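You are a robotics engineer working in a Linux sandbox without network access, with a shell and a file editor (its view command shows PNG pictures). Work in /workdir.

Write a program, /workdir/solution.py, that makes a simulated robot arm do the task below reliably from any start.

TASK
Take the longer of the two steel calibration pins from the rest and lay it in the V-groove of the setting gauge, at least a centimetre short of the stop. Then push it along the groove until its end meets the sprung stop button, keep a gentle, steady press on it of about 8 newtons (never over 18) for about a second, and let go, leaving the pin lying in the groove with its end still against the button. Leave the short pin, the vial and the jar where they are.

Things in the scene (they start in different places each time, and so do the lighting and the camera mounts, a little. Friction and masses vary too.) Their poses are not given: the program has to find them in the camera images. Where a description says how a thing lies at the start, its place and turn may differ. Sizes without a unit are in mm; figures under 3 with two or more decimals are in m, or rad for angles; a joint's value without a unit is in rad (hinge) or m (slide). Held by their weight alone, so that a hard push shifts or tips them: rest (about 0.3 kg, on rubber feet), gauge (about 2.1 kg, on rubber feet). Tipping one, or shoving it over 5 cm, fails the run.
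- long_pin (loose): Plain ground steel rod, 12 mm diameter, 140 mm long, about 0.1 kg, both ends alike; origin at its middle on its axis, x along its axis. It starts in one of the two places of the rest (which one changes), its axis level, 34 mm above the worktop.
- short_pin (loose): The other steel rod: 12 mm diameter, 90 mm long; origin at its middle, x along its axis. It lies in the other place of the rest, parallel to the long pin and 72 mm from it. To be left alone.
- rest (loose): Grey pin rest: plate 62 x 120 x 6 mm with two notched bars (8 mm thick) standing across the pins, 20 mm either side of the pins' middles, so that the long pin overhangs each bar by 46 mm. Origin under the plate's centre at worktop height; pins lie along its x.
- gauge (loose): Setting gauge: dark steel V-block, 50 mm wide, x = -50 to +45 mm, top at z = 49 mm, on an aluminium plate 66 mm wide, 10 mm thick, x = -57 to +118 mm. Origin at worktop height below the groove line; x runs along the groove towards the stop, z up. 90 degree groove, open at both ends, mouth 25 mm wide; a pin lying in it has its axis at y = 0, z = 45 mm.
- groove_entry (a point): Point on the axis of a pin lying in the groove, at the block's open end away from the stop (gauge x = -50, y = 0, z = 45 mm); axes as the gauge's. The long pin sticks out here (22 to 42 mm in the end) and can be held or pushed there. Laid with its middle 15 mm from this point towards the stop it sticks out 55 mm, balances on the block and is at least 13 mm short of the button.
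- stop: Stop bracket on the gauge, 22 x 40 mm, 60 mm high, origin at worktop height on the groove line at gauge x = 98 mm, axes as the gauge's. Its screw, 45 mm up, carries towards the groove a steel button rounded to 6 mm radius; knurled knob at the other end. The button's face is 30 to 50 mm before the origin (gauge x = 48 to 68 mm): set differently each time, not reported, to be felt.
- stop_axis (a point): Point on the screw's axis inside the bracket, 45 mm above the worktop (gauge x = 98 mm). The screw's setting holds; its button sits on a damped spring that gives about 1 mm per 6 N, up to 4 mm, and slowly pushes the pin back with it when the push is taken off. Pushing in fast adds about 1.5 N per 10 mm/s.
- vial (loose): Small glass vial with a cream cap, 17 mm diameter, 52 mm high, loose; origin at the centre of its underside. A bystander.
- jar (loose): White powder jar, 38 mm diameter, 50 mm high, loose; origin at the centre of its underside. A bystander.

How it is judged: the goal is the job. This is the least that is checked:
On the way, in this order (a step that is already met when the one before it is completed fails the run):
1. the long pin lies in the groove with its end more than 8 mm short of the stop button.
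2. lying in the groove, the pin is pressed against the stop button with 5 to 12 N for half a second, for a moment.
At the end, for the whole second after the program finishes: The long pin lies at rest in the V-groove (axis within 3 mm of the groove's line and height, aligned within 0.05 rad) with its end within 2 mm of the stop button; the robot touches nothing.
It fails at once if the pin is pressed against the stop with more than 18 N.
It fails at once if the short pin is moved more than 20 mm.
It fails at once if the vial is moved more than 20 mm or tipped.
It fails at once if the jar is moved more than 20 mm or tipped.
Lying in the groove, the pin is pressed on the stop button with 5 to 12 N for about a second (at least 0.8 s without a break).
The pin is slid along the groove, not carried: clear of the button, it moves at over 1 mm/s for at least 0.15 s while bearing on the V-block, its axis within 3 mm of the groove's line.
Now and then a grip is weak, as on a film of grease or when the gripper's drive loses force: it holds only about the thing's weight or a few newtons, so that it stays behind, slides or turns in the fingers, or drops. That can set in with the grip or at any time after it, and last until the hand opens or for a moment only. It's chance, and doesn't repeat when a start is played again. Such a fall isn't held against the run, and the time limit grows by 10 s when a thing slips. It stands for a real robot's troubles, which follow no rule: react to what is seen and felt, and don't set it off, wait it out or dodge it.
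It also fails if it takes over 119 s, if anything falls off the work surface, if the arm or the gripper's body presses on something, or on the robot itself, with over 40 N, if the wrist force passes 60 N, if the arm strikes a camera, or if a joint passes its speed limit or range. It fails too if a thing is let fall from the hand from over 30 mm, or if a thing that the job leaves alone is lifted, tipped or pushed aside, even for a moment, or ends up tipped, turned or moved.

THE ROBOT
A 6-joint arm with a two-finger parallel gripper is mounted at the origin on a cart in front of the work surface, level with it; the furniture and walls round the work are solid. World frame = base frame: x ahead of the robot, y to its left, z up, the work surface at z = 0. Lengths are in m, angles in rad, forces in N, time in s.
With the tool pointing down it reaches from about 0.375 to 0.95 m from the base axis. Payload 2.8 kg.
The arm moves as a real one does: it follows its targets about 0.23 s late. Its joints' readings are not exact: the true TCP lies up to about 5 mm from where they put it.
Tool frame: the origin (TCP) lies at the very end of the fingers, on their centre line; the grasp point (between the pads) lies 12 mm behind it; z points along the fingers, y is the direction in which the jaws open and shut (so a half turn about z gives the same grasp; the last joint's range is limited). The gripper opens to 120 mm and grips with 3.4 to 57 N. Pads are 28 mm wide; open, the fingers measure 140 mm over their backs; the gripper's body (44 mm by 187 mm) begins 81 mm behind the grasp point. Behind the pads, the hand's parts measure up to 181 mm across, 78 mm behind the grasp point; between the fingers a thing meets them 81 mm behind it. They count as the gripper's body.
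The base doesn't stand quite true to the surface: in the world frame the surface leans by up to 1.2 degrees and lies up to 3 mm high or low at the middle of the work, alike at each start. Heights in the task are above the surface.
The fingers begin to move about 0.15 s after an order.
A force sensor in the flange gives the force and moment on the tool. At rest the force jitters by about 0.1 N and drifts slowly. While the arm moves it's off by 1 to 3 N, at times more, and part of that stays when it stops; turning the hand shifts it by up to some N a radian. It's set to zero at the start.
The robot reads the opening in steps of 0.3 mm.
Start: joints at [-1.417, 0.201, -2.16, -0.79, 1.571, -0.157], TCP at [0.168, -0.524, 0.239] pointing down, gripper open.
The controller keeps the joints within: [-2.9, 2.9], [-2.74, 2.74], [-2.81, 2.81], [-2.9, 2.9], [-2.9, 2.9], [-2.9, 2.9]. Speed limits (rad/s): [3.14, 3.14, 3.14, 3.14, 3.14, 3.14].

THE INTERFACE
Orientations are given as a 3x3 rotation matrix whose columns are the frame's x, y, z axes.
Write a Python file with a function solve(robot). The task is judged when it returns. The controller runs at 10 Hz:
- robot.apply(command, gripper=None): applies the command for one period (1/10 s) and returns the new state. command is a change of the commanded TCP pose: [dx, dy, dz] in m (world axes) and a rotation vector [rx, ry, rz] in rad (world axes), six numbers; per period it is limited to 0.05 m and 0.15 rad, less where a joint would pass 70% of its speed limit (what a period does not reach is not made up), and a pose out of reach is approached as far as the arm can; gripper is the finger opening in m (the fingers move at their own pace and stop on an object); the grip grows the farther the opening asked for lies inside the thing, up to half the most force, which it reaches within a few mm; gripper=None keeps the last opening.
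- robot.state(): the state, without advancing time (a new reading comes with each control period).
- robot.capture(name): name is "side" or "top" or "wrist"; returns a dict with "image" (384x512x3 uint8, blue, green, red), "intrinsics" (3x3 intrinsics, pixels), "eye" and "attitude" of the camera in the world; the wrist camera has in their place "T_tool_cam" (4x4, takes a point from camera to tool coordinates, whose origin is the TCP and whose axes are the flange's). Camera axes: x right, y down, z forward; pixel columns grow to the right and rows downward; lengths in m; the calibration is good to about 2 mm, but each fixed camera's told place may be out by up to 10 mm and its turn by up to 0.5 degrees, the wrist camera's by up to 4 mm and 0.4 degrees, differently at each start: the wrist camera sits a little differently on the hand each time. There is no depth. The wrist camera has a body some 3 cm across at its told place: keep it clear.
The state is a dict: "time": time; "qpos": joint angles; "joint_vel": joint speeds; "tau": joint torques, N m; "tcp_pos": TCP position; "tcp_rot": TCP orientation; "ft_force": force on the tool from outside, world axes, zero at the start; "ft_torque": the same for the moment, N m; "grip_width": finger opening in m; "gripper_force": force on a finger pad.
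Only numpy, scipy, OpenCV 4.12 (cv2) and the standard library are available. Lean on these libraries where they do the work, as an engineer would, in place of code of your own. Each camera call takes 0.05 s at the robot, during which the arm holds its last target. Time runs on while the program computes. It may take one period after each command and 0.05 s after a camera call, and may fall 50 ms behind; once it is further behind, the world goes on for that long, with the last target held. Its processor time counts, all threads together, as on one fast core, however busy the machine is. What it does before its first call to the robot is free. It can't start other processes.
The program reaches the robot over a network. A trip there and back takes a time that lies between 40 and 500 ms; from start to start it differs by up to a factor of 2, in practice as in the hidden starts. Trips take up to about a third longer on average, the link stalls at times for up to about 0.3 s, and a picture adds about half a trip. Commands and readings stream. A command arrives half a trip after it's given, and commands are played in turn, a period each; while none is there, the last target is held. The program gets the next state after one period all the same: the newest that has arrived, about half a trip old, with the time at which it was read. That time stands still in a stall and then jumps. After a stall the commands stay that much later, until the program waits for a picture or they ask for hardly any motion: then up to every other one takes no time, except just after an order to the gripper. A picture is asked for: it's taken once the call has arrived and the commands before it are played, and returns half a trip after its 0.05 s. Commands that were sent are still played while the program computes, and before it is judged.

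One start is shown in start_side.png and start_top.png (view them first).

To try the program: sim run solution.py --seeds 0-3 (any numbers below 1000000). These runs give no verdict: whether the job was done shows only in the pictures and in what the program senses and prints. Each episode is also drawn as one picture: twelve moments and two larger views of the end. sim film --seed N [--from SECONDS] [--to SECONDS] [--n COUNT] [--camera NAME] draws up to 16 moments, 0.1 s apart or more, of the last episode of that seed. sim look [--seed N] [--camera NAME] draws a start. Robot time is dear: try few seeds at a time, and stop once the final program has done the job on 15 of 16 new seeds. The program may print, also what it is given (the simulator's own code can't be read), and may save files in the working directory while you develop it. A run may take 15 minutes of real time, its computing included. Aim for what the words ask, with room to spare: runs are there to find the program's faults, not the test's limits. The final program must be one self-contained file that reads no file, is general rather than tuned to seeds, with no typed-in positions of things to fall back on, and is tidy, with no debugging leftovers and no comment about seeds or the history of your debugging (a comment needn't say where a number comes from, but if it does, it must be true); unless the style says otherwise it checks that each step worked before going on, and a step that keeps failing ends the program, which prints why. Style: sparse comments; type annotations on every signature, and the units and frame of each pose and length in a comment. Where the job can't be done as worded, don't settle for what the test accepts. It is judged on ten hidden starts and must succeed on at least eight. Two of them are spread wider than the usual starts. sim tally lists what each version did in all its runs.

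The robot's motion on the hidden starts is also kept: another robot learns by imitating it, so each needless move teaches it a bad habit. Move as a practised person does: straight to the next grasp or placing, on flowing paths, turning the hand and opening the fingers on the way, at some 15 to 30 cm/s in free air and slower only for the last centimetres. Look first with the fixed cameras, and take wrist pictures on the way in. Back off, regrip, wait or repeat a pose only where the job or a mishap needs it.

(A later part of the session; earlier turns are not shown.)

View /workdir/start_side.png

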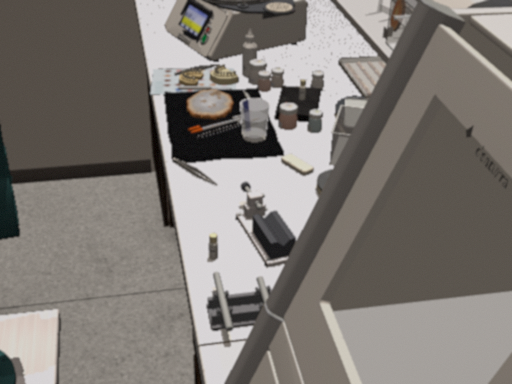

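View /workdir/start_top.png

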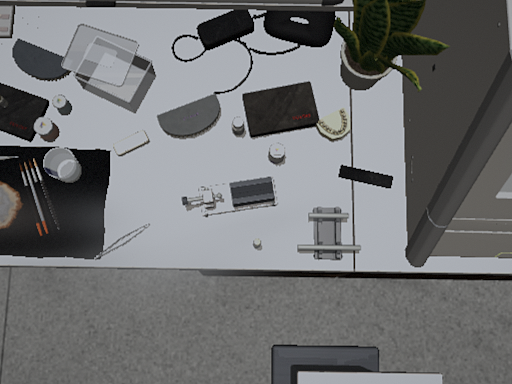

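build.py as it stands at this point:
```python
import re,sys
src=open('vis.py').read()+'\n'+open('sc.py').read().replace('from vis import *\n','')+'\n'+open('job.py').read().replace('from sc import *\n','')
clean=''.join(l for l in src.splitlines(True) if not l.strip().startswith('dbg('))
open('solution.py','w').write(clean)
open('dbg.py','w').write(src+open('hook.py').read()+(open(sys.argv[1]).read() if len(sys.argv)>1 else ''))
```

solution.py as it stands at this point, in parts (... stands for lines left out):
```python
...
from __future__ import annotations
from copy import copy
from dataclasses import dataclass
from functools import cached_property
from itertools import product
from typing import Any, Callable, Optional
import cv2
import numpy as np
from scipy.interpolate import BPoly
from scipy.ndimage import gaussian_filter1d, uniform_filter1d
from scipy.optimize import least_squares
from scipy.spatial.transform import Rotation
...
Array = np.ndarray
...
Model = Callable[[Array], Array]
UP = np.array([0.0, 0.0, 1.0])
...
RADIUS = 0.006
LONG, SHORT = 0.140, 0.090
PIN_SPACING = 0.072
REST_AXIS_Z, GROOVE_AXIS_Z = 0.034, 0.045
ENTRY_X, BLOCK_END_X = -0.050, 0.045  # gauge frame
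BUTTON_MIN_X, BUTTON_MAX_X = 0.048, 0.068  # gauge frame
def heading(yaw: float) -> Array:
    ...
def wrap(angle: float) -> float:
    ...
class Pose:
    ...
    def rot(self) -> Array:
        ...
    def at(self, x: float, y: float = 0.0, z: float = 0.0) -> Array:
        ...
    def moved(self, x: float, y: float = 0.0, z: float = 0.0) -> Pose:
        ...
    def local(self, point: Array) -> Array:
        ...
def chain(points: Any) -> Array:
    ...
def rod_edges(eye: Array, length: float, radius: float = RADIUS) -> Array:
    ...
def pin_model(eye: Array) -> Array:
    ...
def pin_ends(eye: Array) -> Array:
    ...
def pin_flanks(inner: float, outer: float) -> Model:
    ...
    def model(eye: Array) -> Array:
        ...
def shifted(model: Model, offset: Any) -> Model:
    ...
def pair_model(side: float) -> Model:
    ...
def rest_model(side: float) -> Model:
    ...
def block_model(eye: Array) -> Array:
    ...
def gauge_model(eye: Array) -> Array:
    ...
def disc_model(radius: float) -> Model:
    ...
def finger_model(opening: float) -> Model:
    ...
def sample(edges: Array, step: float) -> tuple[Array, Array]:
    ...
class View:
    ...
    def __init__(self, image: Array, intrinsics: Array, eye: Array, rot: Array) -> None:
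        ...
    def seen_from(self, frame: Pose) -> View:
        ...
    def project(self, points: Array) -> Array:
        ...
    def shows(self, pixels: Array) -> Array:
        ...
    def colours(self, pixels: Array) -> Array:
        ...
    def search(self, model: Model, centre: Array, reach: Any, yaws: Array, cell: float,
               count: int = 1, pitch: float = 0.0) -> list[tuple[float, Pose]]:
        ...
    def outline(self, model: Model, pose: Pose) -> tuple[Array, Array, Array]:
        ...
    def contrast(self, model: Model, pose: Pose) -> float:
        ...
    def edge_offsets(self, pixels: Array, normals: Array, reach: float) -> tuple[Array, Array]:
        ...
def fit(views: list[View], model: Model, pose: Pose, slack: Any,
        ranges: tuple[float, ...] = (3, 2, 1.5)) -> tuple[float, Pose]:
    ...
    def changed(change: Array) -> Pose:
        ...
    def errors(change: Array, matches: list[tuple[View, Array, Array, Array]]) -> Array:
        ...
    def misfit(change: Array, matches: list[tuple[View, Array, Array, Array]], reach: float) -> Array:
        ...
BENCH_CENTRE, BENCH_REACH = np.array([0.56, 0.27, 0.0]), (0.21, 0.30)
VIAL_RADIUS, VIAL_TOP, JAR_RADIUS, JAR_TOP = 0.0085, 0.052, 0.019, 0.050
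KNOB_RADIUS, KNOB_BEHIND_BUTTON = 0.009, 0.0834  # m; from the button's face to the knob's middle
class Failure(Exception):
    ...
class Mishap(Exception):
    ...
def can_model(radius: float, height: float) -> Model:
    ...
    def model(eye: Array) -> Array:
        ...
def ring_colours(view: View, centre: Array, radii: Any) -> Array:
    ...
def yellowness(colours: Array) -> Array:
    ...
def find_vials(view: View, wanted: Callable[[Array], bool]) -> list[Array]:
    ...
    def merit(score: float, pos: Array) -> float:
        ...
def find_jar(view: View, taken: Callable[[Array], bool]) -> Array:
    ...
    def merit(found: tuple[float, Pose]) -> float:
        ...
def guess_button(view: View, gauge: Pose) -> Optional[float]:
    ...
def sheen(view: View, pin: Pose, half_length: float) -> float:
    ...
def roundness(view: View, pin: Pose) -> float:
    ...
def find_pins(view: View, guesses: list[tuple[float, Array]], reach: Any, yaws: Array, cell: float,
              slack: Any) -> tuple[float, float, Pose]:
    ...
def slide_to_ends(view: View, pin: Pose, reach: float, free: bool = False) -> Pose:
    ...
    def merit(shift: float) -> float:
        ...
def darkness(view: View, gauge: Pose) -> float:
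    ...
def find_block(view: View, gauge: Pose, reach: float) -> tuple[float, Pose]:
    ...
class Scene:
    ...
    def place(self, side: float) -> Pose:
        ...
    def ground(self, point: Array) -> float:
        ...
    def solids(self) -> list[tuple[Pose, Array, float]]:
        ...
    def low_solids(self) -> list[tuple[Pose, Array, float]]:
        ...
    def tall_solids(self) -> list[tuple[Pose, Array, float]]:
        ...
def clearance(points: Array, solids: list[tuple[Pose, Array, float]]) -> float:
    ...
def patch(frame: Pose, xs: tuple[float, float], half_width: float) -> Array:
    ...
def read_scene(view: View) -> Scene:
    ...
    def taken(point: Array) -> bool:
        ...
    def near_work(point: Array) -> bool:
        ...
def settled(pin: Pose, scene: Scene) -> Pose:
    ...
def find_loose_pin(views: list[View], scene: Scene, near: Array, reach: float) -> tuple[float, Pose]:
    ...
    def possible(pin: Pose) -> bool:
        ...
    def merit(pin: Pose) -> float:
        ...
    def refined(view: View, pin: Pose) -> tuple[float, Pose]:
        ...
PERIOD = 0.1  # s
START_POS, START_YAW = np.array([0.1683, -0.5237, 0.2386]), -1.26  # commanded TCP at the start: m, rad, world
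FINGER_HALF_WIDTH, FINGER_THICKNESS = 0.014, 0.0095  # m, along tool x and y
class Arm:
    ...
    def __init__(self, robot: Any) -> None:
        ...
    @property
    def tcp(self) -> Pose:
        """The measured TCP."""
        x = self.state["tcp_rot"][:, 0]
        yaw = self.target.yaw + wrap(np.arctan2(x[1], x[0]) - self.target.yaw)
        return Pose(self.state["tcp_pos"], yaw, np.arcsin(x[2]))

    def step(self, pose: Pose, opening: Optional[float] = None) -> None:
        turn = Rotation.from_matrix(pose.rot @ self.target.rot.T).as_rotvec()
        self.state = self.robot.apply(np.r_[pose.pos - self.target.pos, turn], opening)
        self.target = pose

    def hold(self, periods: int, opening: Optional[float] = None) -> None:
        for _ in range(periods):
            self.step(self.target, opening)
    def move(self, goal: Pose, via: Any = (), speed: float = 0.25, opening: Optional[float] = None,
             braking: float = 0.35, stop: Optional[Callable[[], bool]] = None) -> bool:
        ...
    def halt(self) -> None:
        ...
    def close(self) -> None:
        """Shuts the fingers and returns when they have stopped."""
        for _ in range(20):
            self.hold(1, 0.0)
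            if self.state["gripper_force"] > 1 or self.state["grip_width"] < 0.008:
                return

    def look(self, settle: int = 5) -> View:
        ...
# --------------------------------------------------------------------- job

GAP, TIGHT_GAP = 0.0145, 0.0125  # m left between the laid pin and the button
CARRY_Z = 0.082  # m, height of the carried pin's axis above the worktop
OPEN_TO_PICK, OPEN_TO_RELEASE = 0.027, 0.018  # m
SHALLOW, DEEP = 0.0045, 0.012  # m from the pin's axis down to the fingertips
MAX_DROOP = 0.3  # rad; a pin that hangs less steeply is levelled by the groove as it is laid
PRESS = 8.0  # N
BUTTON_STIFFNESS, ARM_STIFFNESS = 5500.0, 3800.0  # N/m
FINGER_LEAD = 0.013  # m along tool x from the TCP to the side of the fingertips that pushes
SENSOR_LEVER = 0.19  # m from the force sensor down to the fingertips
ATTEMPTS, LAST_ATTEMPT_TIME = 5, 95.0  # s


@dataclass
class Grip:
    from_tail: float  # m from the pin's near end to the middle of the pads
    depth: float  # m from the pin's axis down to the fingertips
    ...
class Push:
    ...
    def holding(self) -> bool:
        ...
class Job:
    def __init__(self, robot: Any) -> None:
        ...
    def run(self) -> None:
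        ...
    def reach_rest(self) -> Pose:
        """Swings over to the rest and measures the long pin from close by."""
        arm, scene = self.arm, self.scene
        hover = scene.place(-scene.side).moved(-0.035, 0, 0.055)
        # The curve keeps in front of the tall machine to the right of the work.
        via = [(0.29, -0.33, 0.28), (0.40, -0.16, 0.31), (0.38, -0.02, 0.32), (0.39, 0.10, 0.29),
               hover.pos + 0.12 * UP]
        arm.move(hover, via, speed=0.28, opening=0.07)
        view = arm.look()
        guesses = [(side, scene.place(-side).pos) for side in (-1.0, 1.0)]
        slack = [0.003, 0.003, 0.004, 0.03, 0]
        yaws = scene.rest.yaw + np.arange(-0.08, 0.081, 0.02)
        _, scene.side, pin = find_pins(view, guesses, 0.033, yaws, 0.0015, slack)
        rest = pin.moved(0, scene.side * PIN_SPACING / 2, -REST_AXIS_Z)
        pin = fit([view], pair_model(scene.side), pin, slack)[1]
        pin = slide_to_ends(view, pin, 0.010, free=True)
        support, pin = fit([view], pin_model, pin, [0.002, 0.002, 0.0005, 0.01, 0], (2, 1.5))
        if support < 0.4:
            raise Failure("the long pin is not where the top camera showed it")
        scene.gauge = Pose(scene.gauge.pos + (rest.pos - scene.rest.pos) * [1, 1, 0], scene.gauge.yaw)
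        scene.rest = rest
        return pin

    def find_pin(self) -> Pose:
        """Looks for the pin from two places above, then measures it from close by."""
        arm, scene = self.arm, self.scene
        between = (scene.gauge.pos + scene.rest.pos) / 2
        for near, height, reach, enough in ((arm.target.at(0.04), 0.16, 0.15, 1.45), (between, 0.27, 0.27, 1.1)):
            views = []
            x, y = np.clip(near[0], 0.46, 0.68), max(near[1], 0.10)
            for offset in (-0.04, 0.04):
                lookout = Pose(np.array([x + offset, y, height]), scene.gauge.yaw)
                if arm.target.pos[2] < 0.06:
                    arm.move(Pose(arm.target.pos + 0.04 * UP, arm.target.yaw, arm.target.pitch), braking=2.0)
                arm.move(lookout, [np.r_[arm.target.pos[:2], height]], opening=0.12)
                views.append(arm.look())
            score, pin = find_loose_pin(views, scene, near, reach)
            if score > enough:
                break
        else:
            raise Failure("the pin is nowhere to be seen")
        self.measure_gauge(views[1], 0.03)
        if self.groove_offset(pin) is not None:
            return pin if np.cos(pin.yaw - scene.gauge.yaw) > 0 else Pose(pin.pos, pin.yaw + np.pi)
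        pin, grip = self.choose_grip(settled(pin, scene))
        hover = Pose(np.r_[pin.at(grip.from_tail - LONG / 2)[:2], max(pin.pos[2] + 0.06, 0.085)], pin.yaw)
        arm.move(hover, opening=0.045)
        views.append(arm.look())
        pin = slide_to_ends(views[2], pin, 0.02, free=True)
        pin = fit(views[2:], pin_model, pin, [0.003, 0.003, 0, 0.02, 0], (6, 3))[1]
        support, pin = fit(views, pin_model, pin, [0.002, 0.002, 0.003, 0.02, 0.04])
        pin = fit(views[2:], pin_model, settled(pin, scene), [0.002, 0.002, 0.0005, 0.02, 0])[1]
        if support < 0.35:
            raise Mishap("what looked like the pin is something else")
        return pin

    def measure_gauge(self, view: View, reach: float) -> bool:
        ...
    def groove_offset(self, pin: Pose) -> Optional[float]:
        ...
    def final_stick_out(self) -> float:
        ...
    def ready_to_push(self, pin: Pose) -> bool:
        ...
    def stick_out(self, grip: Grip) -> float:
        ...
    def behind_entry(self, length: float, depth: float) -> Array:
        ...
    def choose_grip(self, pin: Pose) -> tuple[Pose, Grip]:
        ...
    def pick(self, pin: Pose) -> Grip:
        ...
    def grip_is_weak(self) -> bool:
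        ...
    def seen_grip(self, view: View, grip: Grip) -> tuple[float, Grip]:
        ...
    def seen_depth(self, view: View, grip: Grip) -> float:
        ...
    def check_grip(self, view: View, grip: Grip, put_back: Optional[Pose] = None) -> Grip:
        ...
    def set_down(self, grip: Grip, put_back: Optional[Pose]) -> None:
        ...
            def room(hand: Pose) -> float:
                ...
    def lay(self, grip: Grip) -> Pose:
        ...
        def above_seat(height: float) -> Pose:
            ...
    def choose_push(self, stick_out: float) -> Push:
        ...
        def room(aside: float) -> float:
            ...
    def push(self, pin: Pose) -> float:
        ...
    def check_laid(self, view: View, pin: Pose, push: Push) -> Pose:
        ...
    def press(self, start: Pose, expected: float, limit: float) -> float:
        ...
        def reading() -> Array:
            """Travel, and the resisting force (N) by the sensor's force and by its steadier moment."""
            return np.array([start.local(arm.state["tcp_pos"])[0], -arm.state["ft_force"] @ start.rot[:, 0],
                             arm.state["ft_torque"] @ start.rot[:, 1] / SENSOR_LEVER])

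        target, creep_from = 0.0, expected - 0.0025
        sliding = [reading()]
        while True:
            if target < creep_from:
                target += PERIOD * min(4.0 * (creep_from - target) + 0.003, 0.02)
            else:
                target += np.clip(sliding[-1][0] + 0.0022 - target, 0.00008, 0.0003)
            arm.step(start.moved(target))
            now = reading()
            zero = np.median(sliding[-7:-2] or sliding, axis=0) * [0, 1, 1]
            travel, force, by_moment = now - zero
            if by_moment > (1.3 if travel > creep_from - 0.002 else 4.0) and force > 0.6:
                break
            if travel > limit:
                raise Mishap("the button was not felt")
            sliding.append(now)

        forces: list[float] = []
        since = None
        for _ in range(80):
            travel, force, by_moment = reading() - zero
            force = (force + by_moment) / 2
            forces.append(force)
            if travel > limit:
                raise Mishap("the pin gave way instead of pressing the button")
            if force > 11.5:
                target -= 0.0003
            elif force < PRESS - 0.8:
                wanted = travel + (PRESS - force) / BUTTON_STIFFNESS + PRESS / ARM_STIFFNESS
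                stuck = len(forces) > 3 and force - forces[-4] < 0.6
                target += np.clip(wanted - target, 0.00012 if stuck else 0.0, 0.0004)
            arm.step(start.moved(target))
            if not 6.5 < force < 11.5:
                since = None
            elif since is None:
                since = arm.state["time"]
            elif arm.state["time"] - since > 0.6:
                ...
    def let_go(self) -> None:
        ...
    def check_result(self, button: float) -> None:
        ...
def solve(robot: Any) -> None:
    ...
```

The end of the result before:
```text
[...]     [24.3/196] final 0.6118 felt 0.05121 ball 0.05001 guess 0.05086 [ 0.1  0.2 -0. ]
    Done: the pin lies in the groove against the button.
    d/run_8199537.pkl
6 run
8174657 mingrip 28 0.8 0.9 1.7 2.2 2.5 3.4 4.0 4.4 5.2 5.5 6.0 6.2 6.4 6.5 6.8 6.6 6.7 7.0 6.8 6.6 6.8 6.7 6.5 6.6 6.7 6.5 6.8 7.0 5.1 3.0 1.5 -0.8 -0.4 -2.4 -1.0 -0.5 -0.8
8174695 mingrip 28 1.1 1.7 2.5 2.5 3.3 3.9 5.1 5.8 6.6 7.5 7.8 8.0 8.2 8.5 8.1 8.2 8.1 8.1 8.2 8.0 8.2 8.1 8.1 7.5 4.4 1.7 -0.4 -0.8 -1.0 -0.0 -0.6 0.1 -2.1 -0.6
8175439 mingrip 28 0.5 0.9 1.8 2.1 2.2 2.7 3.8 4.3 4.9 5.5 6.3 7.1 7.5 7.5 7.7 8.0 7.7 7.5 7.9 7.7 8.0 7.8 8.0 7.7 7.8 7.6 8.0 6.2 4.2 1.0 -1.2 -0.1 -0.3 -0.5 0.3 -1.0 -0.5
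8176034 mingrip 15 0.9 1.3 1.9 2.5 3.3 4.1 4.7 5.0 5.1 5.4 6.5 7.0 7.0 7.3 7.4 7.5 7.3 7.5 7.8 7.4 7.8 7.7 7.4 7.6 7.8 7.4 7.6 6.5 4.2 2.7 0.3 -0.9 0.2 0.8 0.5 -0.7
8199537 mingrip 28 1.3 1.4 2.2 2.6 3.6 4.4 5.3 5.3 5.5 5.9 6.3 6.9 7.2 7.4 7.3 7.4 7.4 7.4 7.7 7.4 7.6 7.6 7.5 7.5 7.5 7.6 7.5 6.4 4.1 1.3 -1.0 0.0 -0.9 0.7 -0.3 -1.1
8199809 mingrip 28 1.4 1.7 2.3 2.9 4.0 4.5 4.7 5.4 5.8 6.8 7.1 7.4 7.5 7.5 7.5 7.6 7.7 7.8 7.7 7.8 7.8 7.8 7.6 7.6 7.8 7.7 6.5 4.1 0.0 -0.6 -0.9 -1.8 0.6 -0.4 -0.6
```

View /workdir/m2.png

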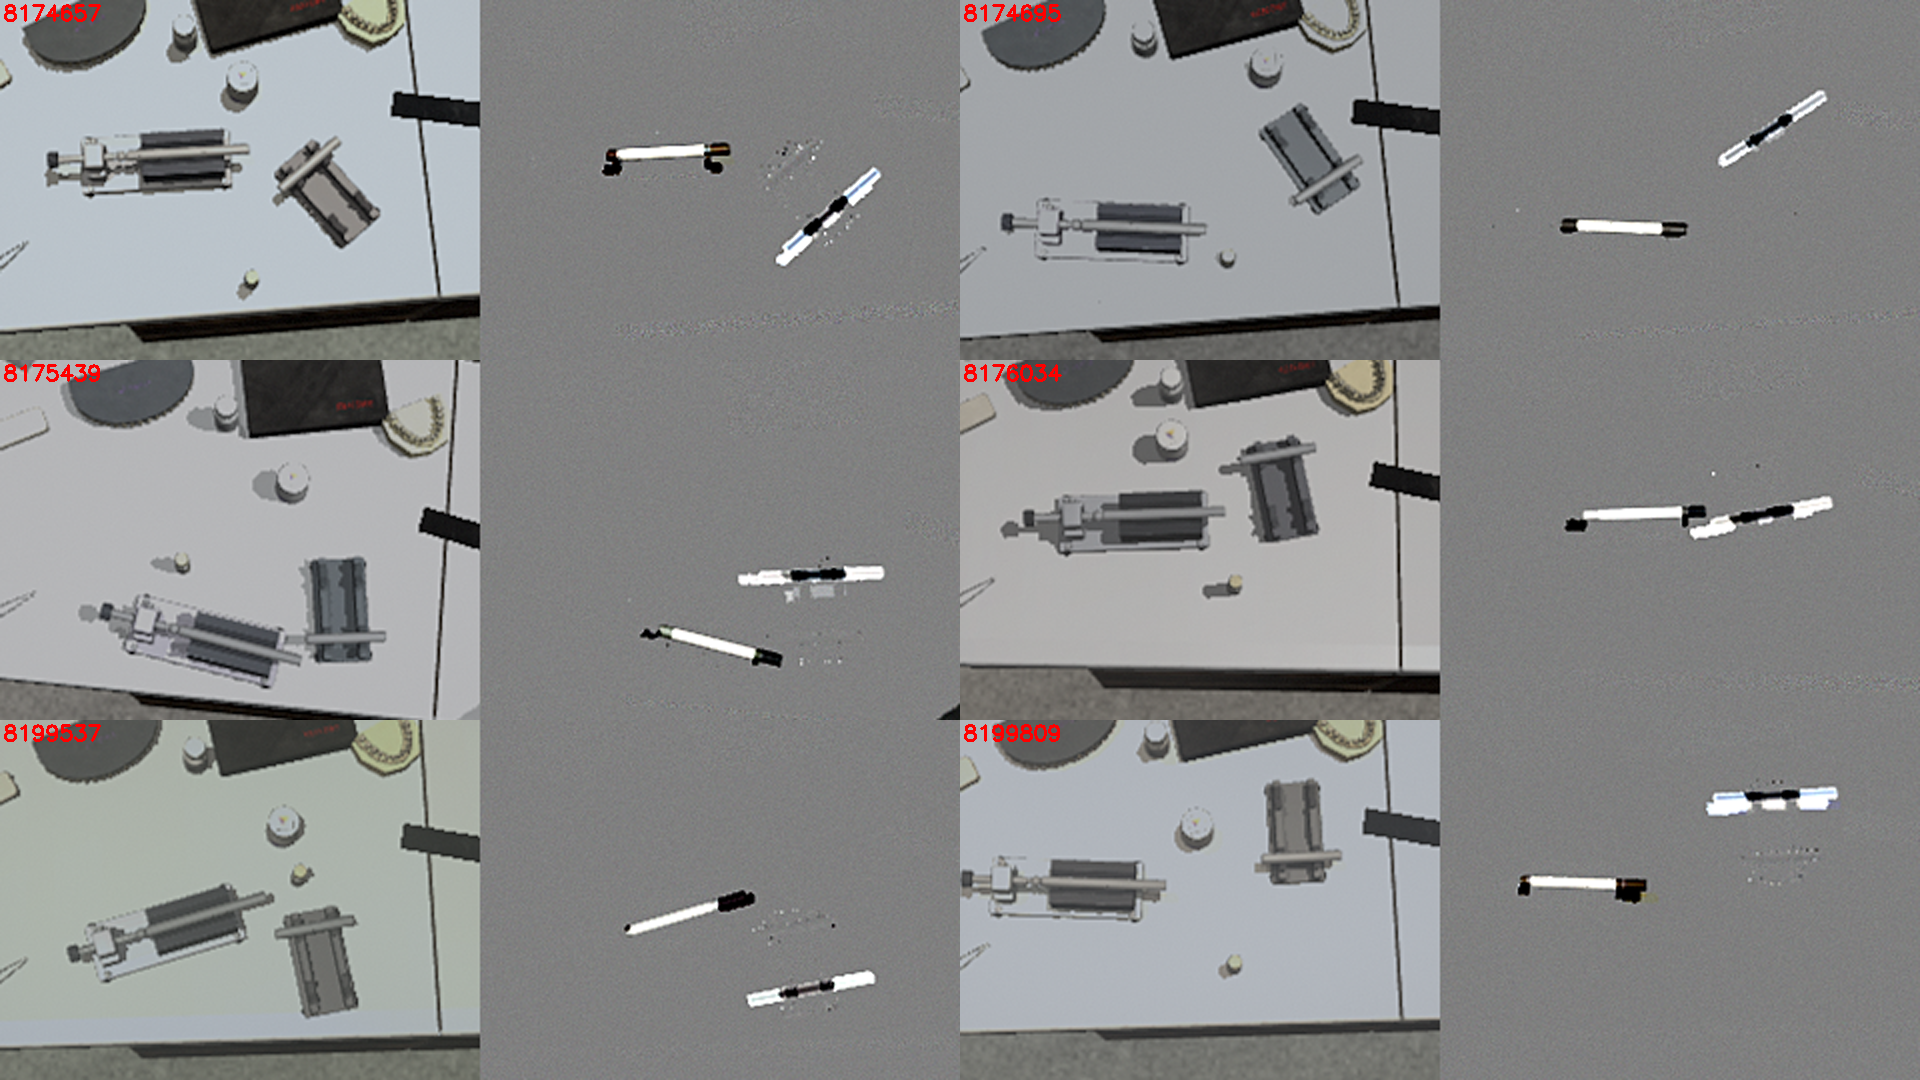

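```bash
cd /workdir && sed -i 's/elif force < PRESS - 0.8:/elif force < PRESS - 0.5:/; s/elif arm.state\["time"\] - since > 0.6:/elif arm.state["time"] - since > 0.45:/' job.py && python - <<'E'
s=open('job.py').read()
s=s.replace('''            elif arm.state["time"] - since > 0.45:
''','''            elif arm.state["time"] - since > 0.45:  # the lag of link and arm adds over half a second
''')
s=s.replace("PRESS = 8.0  # N","PRESS = 8.0  # N")
s=s.replace("ATTEMPTS, LAST_ATTEMPT_TIME = 5, 95.0  # s","ATTEMPTS = 5\nLAST_ATTEMPT_TIME = 90.0  # s")
s=s.replace("        for near, height, reach, enough in","        # World point to search about (m), height of the hand (m), reach (m), score that settles it.\n        for near, height, reach, enough in")
s=s.replace('''        # The curve keeps in front''','''        # World points (m) of a curve that keeps in front''')
s=s.replace('''        """Shuts the fingers and returns''','''        """Shuts the fingers and returns''')
s=s.replace('''    def step(self, pose: Pose, opening: Optional[float] = None) -> None:
''','''    def step(self, pose: Pose, opening: Optional[float] = None) -> None:
        """Commands the TCP pose (world) and the fingers' opening (m) for one period."""
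''')
open('job.py','w').write(s)
E
python build.py; awk 'length>120{print FILENAME": "FNR}' solution.py; sed -n 335,400p solution.py; sed -n 540,606p solution.py; sed -n 725,1010p solution.py
```

```text
    def model(eye: Array) -> Array:
        near = np.arctan2(eye[1], eye[0]) + np.linspace(-1.2, 1.2, 7)
        foot = chain([radius * heading(a) - height * UP for a in near])
        return np.concatenate([disc_model(radius)(eye), foot])
    return model


def ring_colours(view: View, centre: Array, radii: Any) -> Array:
    """Log colours (n, 3) on level circles of the given radii (m) about a world point."""
    angles = np.arange(0, 2 * np.pi, 0.4)
    circle = np.c_[np.cos(angles), np.sin(angles), 0 * angles]
    return np.log(view.colours(view.project(centre + np.multiply.outer(radii, circle))) + 10).reshape(-1, 3)


def yellowness(colours: Array) -> Array:
    return colours @ [-1.0, 0.5, 0.5]


def find_vials(view: View, wanted: Callable[[Array], bool]) -> list[Array]:
    """World positions (m) of the few spots that look most like the vial's cream cap."""
    bench = np.percentile(ring_colours(view, BENCH_CENTRE, (0.05, 0.1, 0.15)).mean(1), 70)

    def merit(score: float, pos: Array) -> float:
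        cap, around = ring_colours(view, pos, (0.002, 0.005)), ring_colours(view, pos, (0.020, 0.028))
        cream = np.median(yellowness(cap)) - np.median(yellowness(around))
        dim = bench - np.percentile(cap.mean(1), 20)
        clutter = bench - np.percentile(around.mean(1), 60)
        # The glass shows as a dark crescent on the camera's side, even where glare bleaches the cap.
        near = np.arctan2(*(view.eye - pos)[1::-1]) + np.linspace(-0.9, 0.9, 7)
        glass = view.project(np.array([[pos + 0.0075 * heading(a) - drop * UP for a in near] for drop in (0.02, 0.04)]))
        body = np.median(cap.mean(1)) - np.median(np.log(view.colours(glass) + 10).mean(2).min(0))
        return (score + 5 * min(cream, 0.1) + 0.8 * np.clip(body, 0, 0.8) - 1.5 * max(dim - 0.3, 0)
                - max(clutter - 0.4, 0) - 2 * max(np.ptp(np.percentile(cap.mean(1), (10, 90))) - 0.12, 0))

    model = can_model(VIAL_RADIUS, VIAL_TOP)
    found = view.search(model, BENCH_CENTRE + VIAL_TOP * UP, BENCH_REACH, [0.0], 0.0015, 400)
    ranked = sorted(((merit(score, p.pos), p.pos) for score, p in found if wanted(p.pos)), key=lambda f: -f[0])
    spots: list[Array] = []
    for value, pos in ranked:
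        least = max(ranked[0][0] - 0.25, 1.0) if spots else 0.88
        if value > least and all(np.linalg.norm(pos - spot) > 0.02 for spot in spots):
            spots.append(pos)
    return [fit([view], model, Pose(spot, 0.0), [0.0015, 0.0015, 0, 0, 0], (1.5, 1))[1].pos for spot in spots[:3]]


def find_jar(view: View, taken: Callable[[Array], bool]) -> Array:
    """World position (m) of the white lid with its coloured mark."""
    def merit(found: tuple[float, Pose]) -> float:
        score, pose = found
        mark, lid = ring_colours(view, pose.pos, (0.002, 0.004)), ring_colours(view, pose.pos, (0.010, 0.014))
        around = ring_colours(view, pose.pos, (0.030, 0.040))
        dim = np.percentile(around.mean(1), 70) - np.percentile(lid.mean(1), 15)
        tint = abs(np.median(yellowness(lid)) - np.median(yellowness(around)))
        return (score + 2 * min(np.ptp(yellowness(mark)), 0.1) - max(dim - 0.05, 0)
                - 2 * max(tint - 0.08, 0) - taken(pose.pos))

    model = can_model(JAR_RADIUS, JAR_TOP)
    return max(view.search(model, BENCH_CENTRE + JAR_TOP * UP, BENCH_REACH, [0.0], 0.0015, 40), key=merit)[1].pos


def guess_button(view: View, gauge: Pose) -> Optional[float]:
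    """Gauge x (m) of the button's face, from the dark knob on the same screw; None if unclear."""
    step = 0.00025
    xs = np.arange(0.112, 0.172, step)
    eye = gauge.local(view.eye)
    line = np.array([[(x, y, GROOVE_AXIS_Z + 0.004) for x in xs] for y in (-0.0015, 0, 0.0015)])
    score, side, pin = find_pins(view, guesses, BENCH_REACH, turns, 0.003, slack)
    if score < 0.3:
        raise Failure("the rest with its two pins is not to be seen")
    rest = pin.moved(0, side * PIN_SPACING / 2, -REST_AXIS_Z)

    def taken(point: Array) -> bool:
        on_gauge = np.all(np.abs(gauge.local(point)[:2] - [0.05, 0]) < [0.115, 0.035])
        return bool(on_gauge or np.all(np.abs(rest.local(point)[:2]) < [0.062, 0.062]))

    jar = find_jar(view, taken)

    def near_work(point: Array) -> bool:
        distance = np.linalg.norm([rest.pos - point, gauge.at(2 * ENTRY_X) - point], axis=1).min()
        return distance < 0.15 and not taken(point) and np.linalg.norm(point - jar) > JAR_RADIUS

    cans = [(jar, JAR_RADIUS)] + [(pos, VIAL_RADIUS) for pos in find_vials(view, near_work)]
    return Scene(gauge, rest, side, [(gauge.local(pos), radius) for pos, radius in cans], guess_button(view, gauge))


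def settled(pin: Pose, scene: Scene) -> Pose:
    """A pin with nothing to lean on lies level on the bench."""
    footprint = patch(pin, (-LONG / 2, LONG / 2), RADIUS) * [1, 1, 0]
    if clearance(footprint, scene.solids()) <= 0:
        return pin
    height = scene.ground(pin.pos) + RADIUS
    return Pose(np.r_[pin.pos[:2], np.clip(pin.pos[2], height - 0.001, height + 0.002)], pin.yaw)


def find_loose_pin(views: list[View], scene: Scene, near: Array, reach: float) -> tuple[float, Pose]:
    """A score and the pose of the long pin, lying or leaning within reach (m) of a world point."""
    ground = scene.ground(near)
    lies = [(height, 0.0) for height in (RADIUS, REST_AXIS_Z, GROOVE_AXIS_Z + 0.004)]
    lies += [(RADIUS + LONG / 2 * np.sin(pitch), pitch) for pitch in (0.12, 0.26, 0.42)]
    short = scene.place(scene.side)

    def possible(pin: Pose) -> bool:
        axis = np.array([pin.at(x) for x in np.linspace(-LONG / 2, LONG / 2, 15)])
        x, y, z = scene.gauge.local(axis).T
        in_block = (x > ENTRY_X) & (x < BLOCK_END_X) & (abs(y) < 0.028) & (z < np.minimum(0.040 + abs(y), 0.051))
        on_short = np.linalg.norm(short.local(axis)[:, 1:], axis=1) < 0.008
        return axis[:, 2].min() > ground + 0.001 and in_block.sum() < 2 and on_short.sum() < 8

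    def merit(pin: Pose) -> float:
        return float(np.mean([view.contrast(pin_model, pin) + view.contrast(pin_ends, pin) + roundness(view, pin)
                              for view in views]))

    def refined(view: View, pin: Pose) -> tuple[float, Pose]:
        pin = fit([view], pin_model, slide_to_ends(view, pin, 0.012), [0.002, 0.002, 0, 0.02, 0], (2.5,))[1]
        sight = (pin.pos - view.eye) / (pin.pos - view.eye)[2]
        trials = [Pose(pin.pos + rise * sight, pin.yaw, pin.pitch) for rise in np.arange(-0.012, 0.0121, 0.003)]
        pin = max(trials, key=lambda trial: sum(other.contrast(pin_model, trial) for other in views))
        support, pin = fit(views, pin_model, pin, [0.003, 0.003, 0.004, 0.02, 0.08], (2.5, 1.5))
        return (support + merit(pin) if possible(pin) else 0.0), pin

    options = []
    for number, (height, pitch) in enumerate(lies):
        view = views[number % 2]
        yaws = np.arange(0, 2 * np.pi if pitch else np.pi, 0.04)
        for _, pin in view.search(pin_model, np.r_[near[:2], ground + height], reach, yaws, 0.002, 10, pitch):
            if possible(pin) and view.shows(view.project(pin.pos)):
                options.append(refined(view, pin))
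    options.sort(key=lambda option: -option[0])
    # A pin's shadow has a sharper outline than the pin beside it.
    options += [refined(views[0], pin.moved(0, y)) for _, pin in options[:3] for y in (-0.012, -0.008, 0.008, 0.012)]
    return max(options, key=lambda option: option[0], default=(0.0, short))


class Push:
    """Where the fingers meet the pin."""

    depth: float  # m from the pin's axis down to the fingertips
    overlap: float  # m of pin between the pads; negative: the room between the shut fingers and its end
    aside: float = 0.0  # m along gauge y, away from a bystander
    over_top: bool = False  # the open fingers have no room to pass back beside the pin

    @property
    def holding(self) -> bool:
        return self.overlap > 0


class Job:
    def __init__(self, robot: Any) -> None:
        shot = robot.capture("top")
        self.scene = read_scene(View(shot["image"], shot["intrinsics"], shot["eye"], shot["attitude"]))
        self.arm = Arm(robot)
        self.laid = False  # the pin has been seen in the groove, well short of the button

    def run(self) -> None:
        pin = self.reach_rest()
        for attempt in range(ATTEMPTS):
            try:
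                if attempt:
                    pin = self.find_pin()
                if not self.ready_to_push(pin):
                    self.laid = False
                    pin = self.lay(self.pick(pin))
                self.check_result(self.push(pin))
                return
            except Mishap as mishap:
                print(f"Mishap: {mishap}.")
                if self.arm.state["time"] > LAST_ATTEMPT_TIME:
                    break
        self.arm.hold(4, OPEN_TO_RELEASE)
        self.arm.move(Pose(self.arm.target.pos + 0.05 * UP, self.arm.target.yaw))
        raise Failure("the job kept going wrong")

    # ---- finding the pin

    def reach_rest(self) -> Pose:
        """Swings over to the rest and measures the long pin from close by."""
        arm, scene = self.arm, self.scene
        hover = scene.place(-scene.side).moved(-0.035, 0, 0.055)
        # World points (m) of a curve that keeps in front of the tall machine to the right of the work.
        via = [(0.29, -0.33, 0.28), (0.40, -0.16, 0.31), (0.38, -0.02, 0.32), (0.39, 0.10, 0.29),
               hover.pos + 0.12 * UP]
        arm.move(hover, via, speed=0.28, opening=0.07)
        view = arm.look()
        guesses = [(side, scene.place(-side).pos) for side in (-1.0, 1.0)]
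        slack = [0.003, 0.003, 0.004, 0.03, 0]
        yaws = scene.rest.yaw + np.arange(-0.08, 0.081, 0.02)
        _, scene.side, pin = find_pins(view, guesses, 0.033, yaws, 0.0015, slack)
        rest = pin.moved(0, scene.side * PIN_SPACING / 2, -REST_AXIS_Z)
        pin = fit([view], pair_model(scene.side), pin, slack)[1]
        pin = slide_to_ends(view, pin, 0.010, free=True)
        support, pin = fit([view], pin_model, pin, [0.002, 0.002, 0.0005, 0.01, 0], (2, 1.5))
        if support < 0.4:
            raise Failure("the long pin is not where the top camera showed it")
        scene.gauge = Pose(scene.gauge.pos + (rest.pos - scene.rest.pos) * [1, 1, 0], scene.gauge.yaw)
        scene.rest = rest
        return pin

    def find_pin(self) -> Pose:
        """Looks for the pin from two places above, then measures it from close by."""
        arm, scene = self.arm, self.scene
        between = (scene.gauge.pos + scene.rest.pos) / 2
        # World point to search about (m), height of the hand (m), reach (m), score that settles it.
        for near, height, reach, enough in ((arm.target.at(0.04), 0.16, 0.15, 1.45), (between, 0.27, 0.27, 1.1)):
            views = []
            x, y = np.clip(near[0], 0.46, 0.68), max(near[1], 0.10)
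            for offset in (-0.04, 0.04):
                lookout = Pose(np.array([x + offset, y, height]), scene.gauge.yaw)
                if arm.target.pos[2] < 0.06:
                    arm.move(Pose(arm.target.pos + 0.04 * UP, arm.target.yaw, arm.target.pitch), braking=2.0)
                arm.move(lookout, [np.r_[arm.target.pos[:2], height]], opening=0.12)
                views.append(arm.look())
            score, pin = find_loose_pin(views, scene, near, reach)
            if score > enough:
                break
        else:
            raise Failure("the pin is nowhere to be seen")
        self.measure_gauge(views[1], 0.03)
        if self.groove_offset(pin) is not None:
            return pin if np.cos(pin.yaw - scene.gauge.yaw) > 0 else Pose(pin.pos, pin.yaw + np.pi)
        pin, grip = self.choose_grip(settled(pin, scene))
        hover = Pose(np.r_[pin.at(grip.from_tail - LONG / 2)[:2], max(pin.pos[2] + 0.06, 0.085)], pin.yaw)
        arm.move(hover, opening=0.045)
        views.append(arm.look())
        pin = slide_to_ends(views[2], pin, 0.02, free=True)
        pin = fit(views[2:], pin_model, pin, [0.003, 0.003, 0, 0.02, 0], (6, 3))[1]
        support, pin = fit(views, pin_model, pin, [0.002, 0.002, 0.003, 0.02, 0.04])
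        pin = fit(views[2:], pin_model, settled(pin, scene), [0.002, 0.002, 0.0005, 0.02, 0])[1]
        if support < 0.35:
            raise Mishap("what looked like the pin is something else")
        return pin

    def measure_gauge(self, view: View, reach: float) -> bool:
        """Corrects the gauge's pose, thought to be within reach m, if the picture shows the block well."""
        support, seen = find_block(view, self.scene.gauge, reach)
        good = support > 0.65 and view.shows(view.project(seen.at(ENTRY_X + 0.015, 0.025, 0.049)))
        if good:
            self.scene.gauge = seen
        return bool(good)

    def groove_offset(self, pin: Pose) -> Optional[float]:
        """How far (m) the pin sticks out of the groove's entry; None unless it lies in the groove."""
        ends = self.scene.gauge.local(np.array([pin.at(-LONG / 2), pin.at(LONG / 2)]))
        if np.abs(ends[:, 1]).max() > 0.003 or np.abs(ends[:, 2] - GROOVE_AXIS_Z).max() > 0.006:
            return None
        return float(ENTRY_X - ends[:, 0].min())

    def final_stick_out(self) -> float:
        """The length (m) of pin beyond the entry once it meets the button, at the most."""
        return LONG - ((self.scene.button or BUTTON_MIN_X) - ENTRY_X)

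    def ready_to_push(self, pin: Pose) -> bool:
        stick_out = self.groove_offset(pin)
        return stick_out is not None and (self.laid or stick_out > self.final_stick_out() + 0.010)

    # ---- picking

    def stick_out(self, grip: Grip) -> float:
        """The length (m) of pin to leave beyond the entry when laying it."""
        roomy = self.final_stick_out() + GAP
        tail = patch(self.scene.gauge.moved(ENTRY_X, 0, GROOVE_AXIS_Z), (-roomy, 0), RADIUS)
        gap = GAP if clearance(tail, self.scene.tall_solids()) > 0.004 else TIGHT_GAP
        return max(self.final_stick_out() + gap, grip.from_tail + FINGER_HALF_WIDTH + 0.003)

    def behind_entry(self, length: float, depth: float) -> Array:
        """World points (m) that opened fingertips, depth below the pin's axis, sweep behind the groove."""
        frame = self.scene.gauge.moved(ENTRY_X, 0, GROOVE_AXIS_Z - depth)
        return patch(frame, (-length, 0), OPEN_TO_RELEASE / 2 + FINGER_THICKNESS)

    def choose_grip(self, pin: Pose) -> tuple[Pose, Grip]:
        """The pin's pose with the end to be gripped at -x, and a grip there that leaves the fingers room."""
        scene = self.scene
        bearing = np.arctan2(pin.pos[1], pin.pos[0])
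        ways = [Pose(pin.pos, bearing + wrap(pin.yaw + turn - bearing), pin.pitch * np.cos(turn))
                for turn in (0, np.pi)]
        ways = sorted((way for way in ways if abs(way.yaw - bearing) < 2.6),
                      key=lambda way: abs(way.yaw - scene.gauge.yaw))
        underside = pin.pos[2] - LONG / 2 * abs(np.sin(pin.pitch)) - RADIUS
        on_bench = underside < scene.rest.pos[2] + 0.015
        options = []
        for way, from_tail, depth in product(ways, (0.023, 0.016, 0.032, 0.008), (DEEP, SHALLOW)):
            grip = Grip(from_tail, depth)
            tips = patch(way.moved(from_tail - LONG / 2, 0, -depth), (-FINGER_HALF_WIDTH, FINGER_HALF_WIDTH),
                         OPEN_TO_PICK / 2 + FINGER_THICKNESS)
            laying = self.behind_entry(self.stick_out(grip), depth)
            if on_bench and tips[:, 2].min() < underside + 0.001:
                continue
            if depth == DEEP and clearance(laying, scene.low_solids()) < 0.005:
                continue
            options.append((min(clearance(tips, scene.solids()), 0.003), way, grip))
        room, way, grip = max(options, key=lambda option: option[0], default=(0.0, pin, None))
        if room <= 0:
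            raise Failure("the pin lies where it cannot be gripped without knocking something")
        return way, grip

    def pick(self, pin: Pose) -> Grip:
        arm = self.arm
        pin, grip = self.choose_grip(pin)
        grasp = pin.moved(grip.from_tail - LONG / 2, 0, -grip.depth)
        above = np.r_[grasp.pos[:2], arm.target.pos[2]]
        via = [above] * 4 if np.linalg.norm(above - arm.target.pos) > 0.02 else [(grasp.pos + 2 * above) / 3]
        arm.move(grasp, via, opening=OPEN_TO_PICK, braking=0.15)
        arm.hold(2)
        arm.close()
        if not 0.009 < arm.state["grip_width"] < 0.014:
            arm.hold(4, OPEN_TO_PICK)
            raise Mishap("the fingers did not close on the pin")
        top = max(CARRY_Z - grip.depth, grasp.pos[2] + 0.03)
        arm.move(Pose(np.r_[grasp.pos[:2], top], grasp.yaw))
        return self.check_grip(arm.look(0), grip, grasp)

    def grip_is_weak(self) -> bool:
        return self.arm.state["gripper_force"] < 10 or self.arm.state["grip_width"] < 0.009

    def seen_grip(self, view: View, grip: Grip) -> tuple[float, Grip]:
        """The share of the held pin's outline that was found, and the grip with the droop seen."""
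        view = view.seen_from(self.arm.tcp)
        model = shifted(pin_model, np.array([LONG / 2 - grip.from_tail, 0, 0]))
        guesses = [Pose((grip.depth - sink) * UP, 0.0, -droop)
                   for sink in (0, 0.003, 0.007) for droop in np.arange(0, 1.5, 0.06)]
        guess = max(guesses, key=lambda pose: view.contrast(model, pose) + 0.05 * pose.pitch)
        support, seen = fit([view], model, guess, [0.0002, 0.0005, 0.003, 0.005, 0.1])
        return support, Grip(grip.from_tail, grip.depth, max(-seen.pitch, 0.0))

    def seen_depth(self, view: View, grip: Grip) -> float:
        """The grip's depth (m) as the pin's near end shows it; the sides look too narrow against dark things."""
        tail = shifted(lambda eye: pin_ends(eye)[:4], np.array([LONG / 2 - grip.from_tail, 0, 0]))
        support, seen = fit([view.seen_from(self.arm.tcp)], tail, Pose(grip.depth * UP, 0.0, -grip.droop),
                            [0, 0.0005, 0.005, 0, 0], (7, 3))
        return min(seen.pos[2], grip.depth + 0.0005) if support > 0.5 else grip.depth - 0.001

    def check_grip(self, view: View, grip: Grip, put_back: Optional[Pose] = None) -> Grip:
        """The grip as it now is. A pin that is not safely held is set down, at put_back if given."""
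        arm = self.arm
        if arm.state["grip_width"] < 0.009:
            arm.hold(1, OPEN_TO_PICK)
            raise Mishap("the pin slipped out of the fingers")
        support, seen = self.seen_grip(view, grip)
        if support > 0.4 and seen.droop < MAX_DROOP and not self.grip_is_weak():
            return Grip(seen.from_tail, self.seen_depth(view, seen), seen.droop)
        self.set_down(seen, put_back)
        raise Mishap("the pin turned in a weak grip and was set down")

    def set_down(self, grip: Grip, put_back: Optional[Pose]) -> None:
        """Lowers the pin to where it came from, or else on to what lies below, and lets go."""
        arm, scene = self.arm, self.scene
        if put_back is None:
            def room(hand: Pose) -> float:
                lying = patch(hand, (-grip.from_tail, LONG - grip.from_tail), 0.02) * [1, 1, 0]
                nose = hand.at(LONG - grip.from_tail)[None] * [1, 1, 0]
                return (min(clearance(lying, scene.low_solids() + scene.tall_solids()), 0.01)
                        + min(clearance(nose, scene.solids()), 0.004))

            # A hanging pin reaches forward as it is lowered, unless the hand backs off.
            put_back = max((arm.target.moved(-back) for back in (0.0, 0.02, 0.04, 0.06)), key=room)
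            while put_back.pos[2] > scene.rest.pos[2] + 0.010:
                lower = put_back.moved(0, 0, -0.002)
                tips = patch(lower, (-grip.from_tail, FINGER_HALF_WIDTH), OPEN_TO_RELEASE / 2 + FINGER_THICKNESS)
                body = patch(lower.moved(0, 0, grip.depth - RADIUS), (0, 0.04), RADIUS)
                if clearance(np.r_[tips, body], scene.solids()) < 0.004:
                    break
                put_back = lower
        else:
            put_back = put_back.moved(0, 0, 0.003)
        arm.move(put_back, [np.r_[put_back.pos[:2], arm.target.pos[2]]], speed=0.08, braking=0.1)
        arm.hold(2)
        arm.hold(4, OPEN_TO_RELEASE)

    # ---- laying

    def lay(self, grip: Grip) -> Pose:
        """Carries the pin to the groove and leaves it there; returns where it should now lie."""
        arm, scene = self.arm, self.scene
        tail_x = ENTRY_X - self.stick_out(grip)

        def above_seat(height: float) -> Pose:
            return scene.gauge.moved(tail_x + grip.from_tail, 0, GROOVE_AXIS_Z - grip.depth + height)

        while True:
            hang = (LONG - grip.from_tail) * np.sin(grip.droop)
            hover = above_seat(0.028 + hang)
            # Leaving along the pin's own line keeps its long end from passing over the short pin.
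            ahead = min(0.5 * np.linalg.norm(hover.pos - arm.target.pos), arm.target.local(hover.pos)[0])
            via = [arm.target.at(max(ahead, 0.0), 0, 0.015 + 1.5 * hang), hover.pos + 0.03 * UP]
            if arm.move(hover, via, stop=self.grip_is_weak):
                break
            arm.halt()
            grip = self.check_grip(arm.look(3), grip)
        view = arm.look()
        gauge_seen = self.measure_gauge(view, 0.02) or self.measure_gauge(view, 0.05)
        if arm.state["grip_width"] < 0.009:
            arm.hold(1, OPEN_TO_PICK)
            raise Mishap("the pin slipped out of the fingers")
        if not gauge_seen:
            raise Failure("the groove is not where the top camera showed it")
        _, seen = self.seen_grip(view, grip)
        if seen.droop > 0.5:
            self.set_down(seen, None)
            raise Mishap("the pin swung down short of the groove and was set down")
        grip.depth = self.seen_depth(view, grip)
        arm.move(above_seat(0.001), [above_seat(0.015).pos], braking=0.07)
        arm.hold(2)
        arm.hold(3, OPEN_TO_RELEASE)
        return scene.gauge.moved(tail_x + LONG / 2, 0, GROOVE_AXIS_Z)

    # ---- pushing

    def choose_push(self, stick_out: float) -> Push:
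        """Shut fingers push from behind; only if a bystander leaves no room do they hold the pin's end."""
        scene = self.scene
        swept = stick_out + 0.004 + 2 * FINGER_HALF_WIDTH
        low = clearance(self.behind_entry(swept, DEEP), scene.low_solids()) < 0.008
        depth = 0.002 if low else 0.004
        if clearance(self.behind_entry(swept, depth), scene.tall_solids()) > 0.005:
            return Push(depth, -0.004)

        def room(aside: float) -> float:
            frame = scene.gauge.moved(ENTRY_X, aside, GROOVE_AXIS_Z - depth)
            path = patch(frame, (-swept, GAP + 0.003 - stick_out), FINGER_THICKNESS)
            return clearance(path, scene.tall_solids())
```

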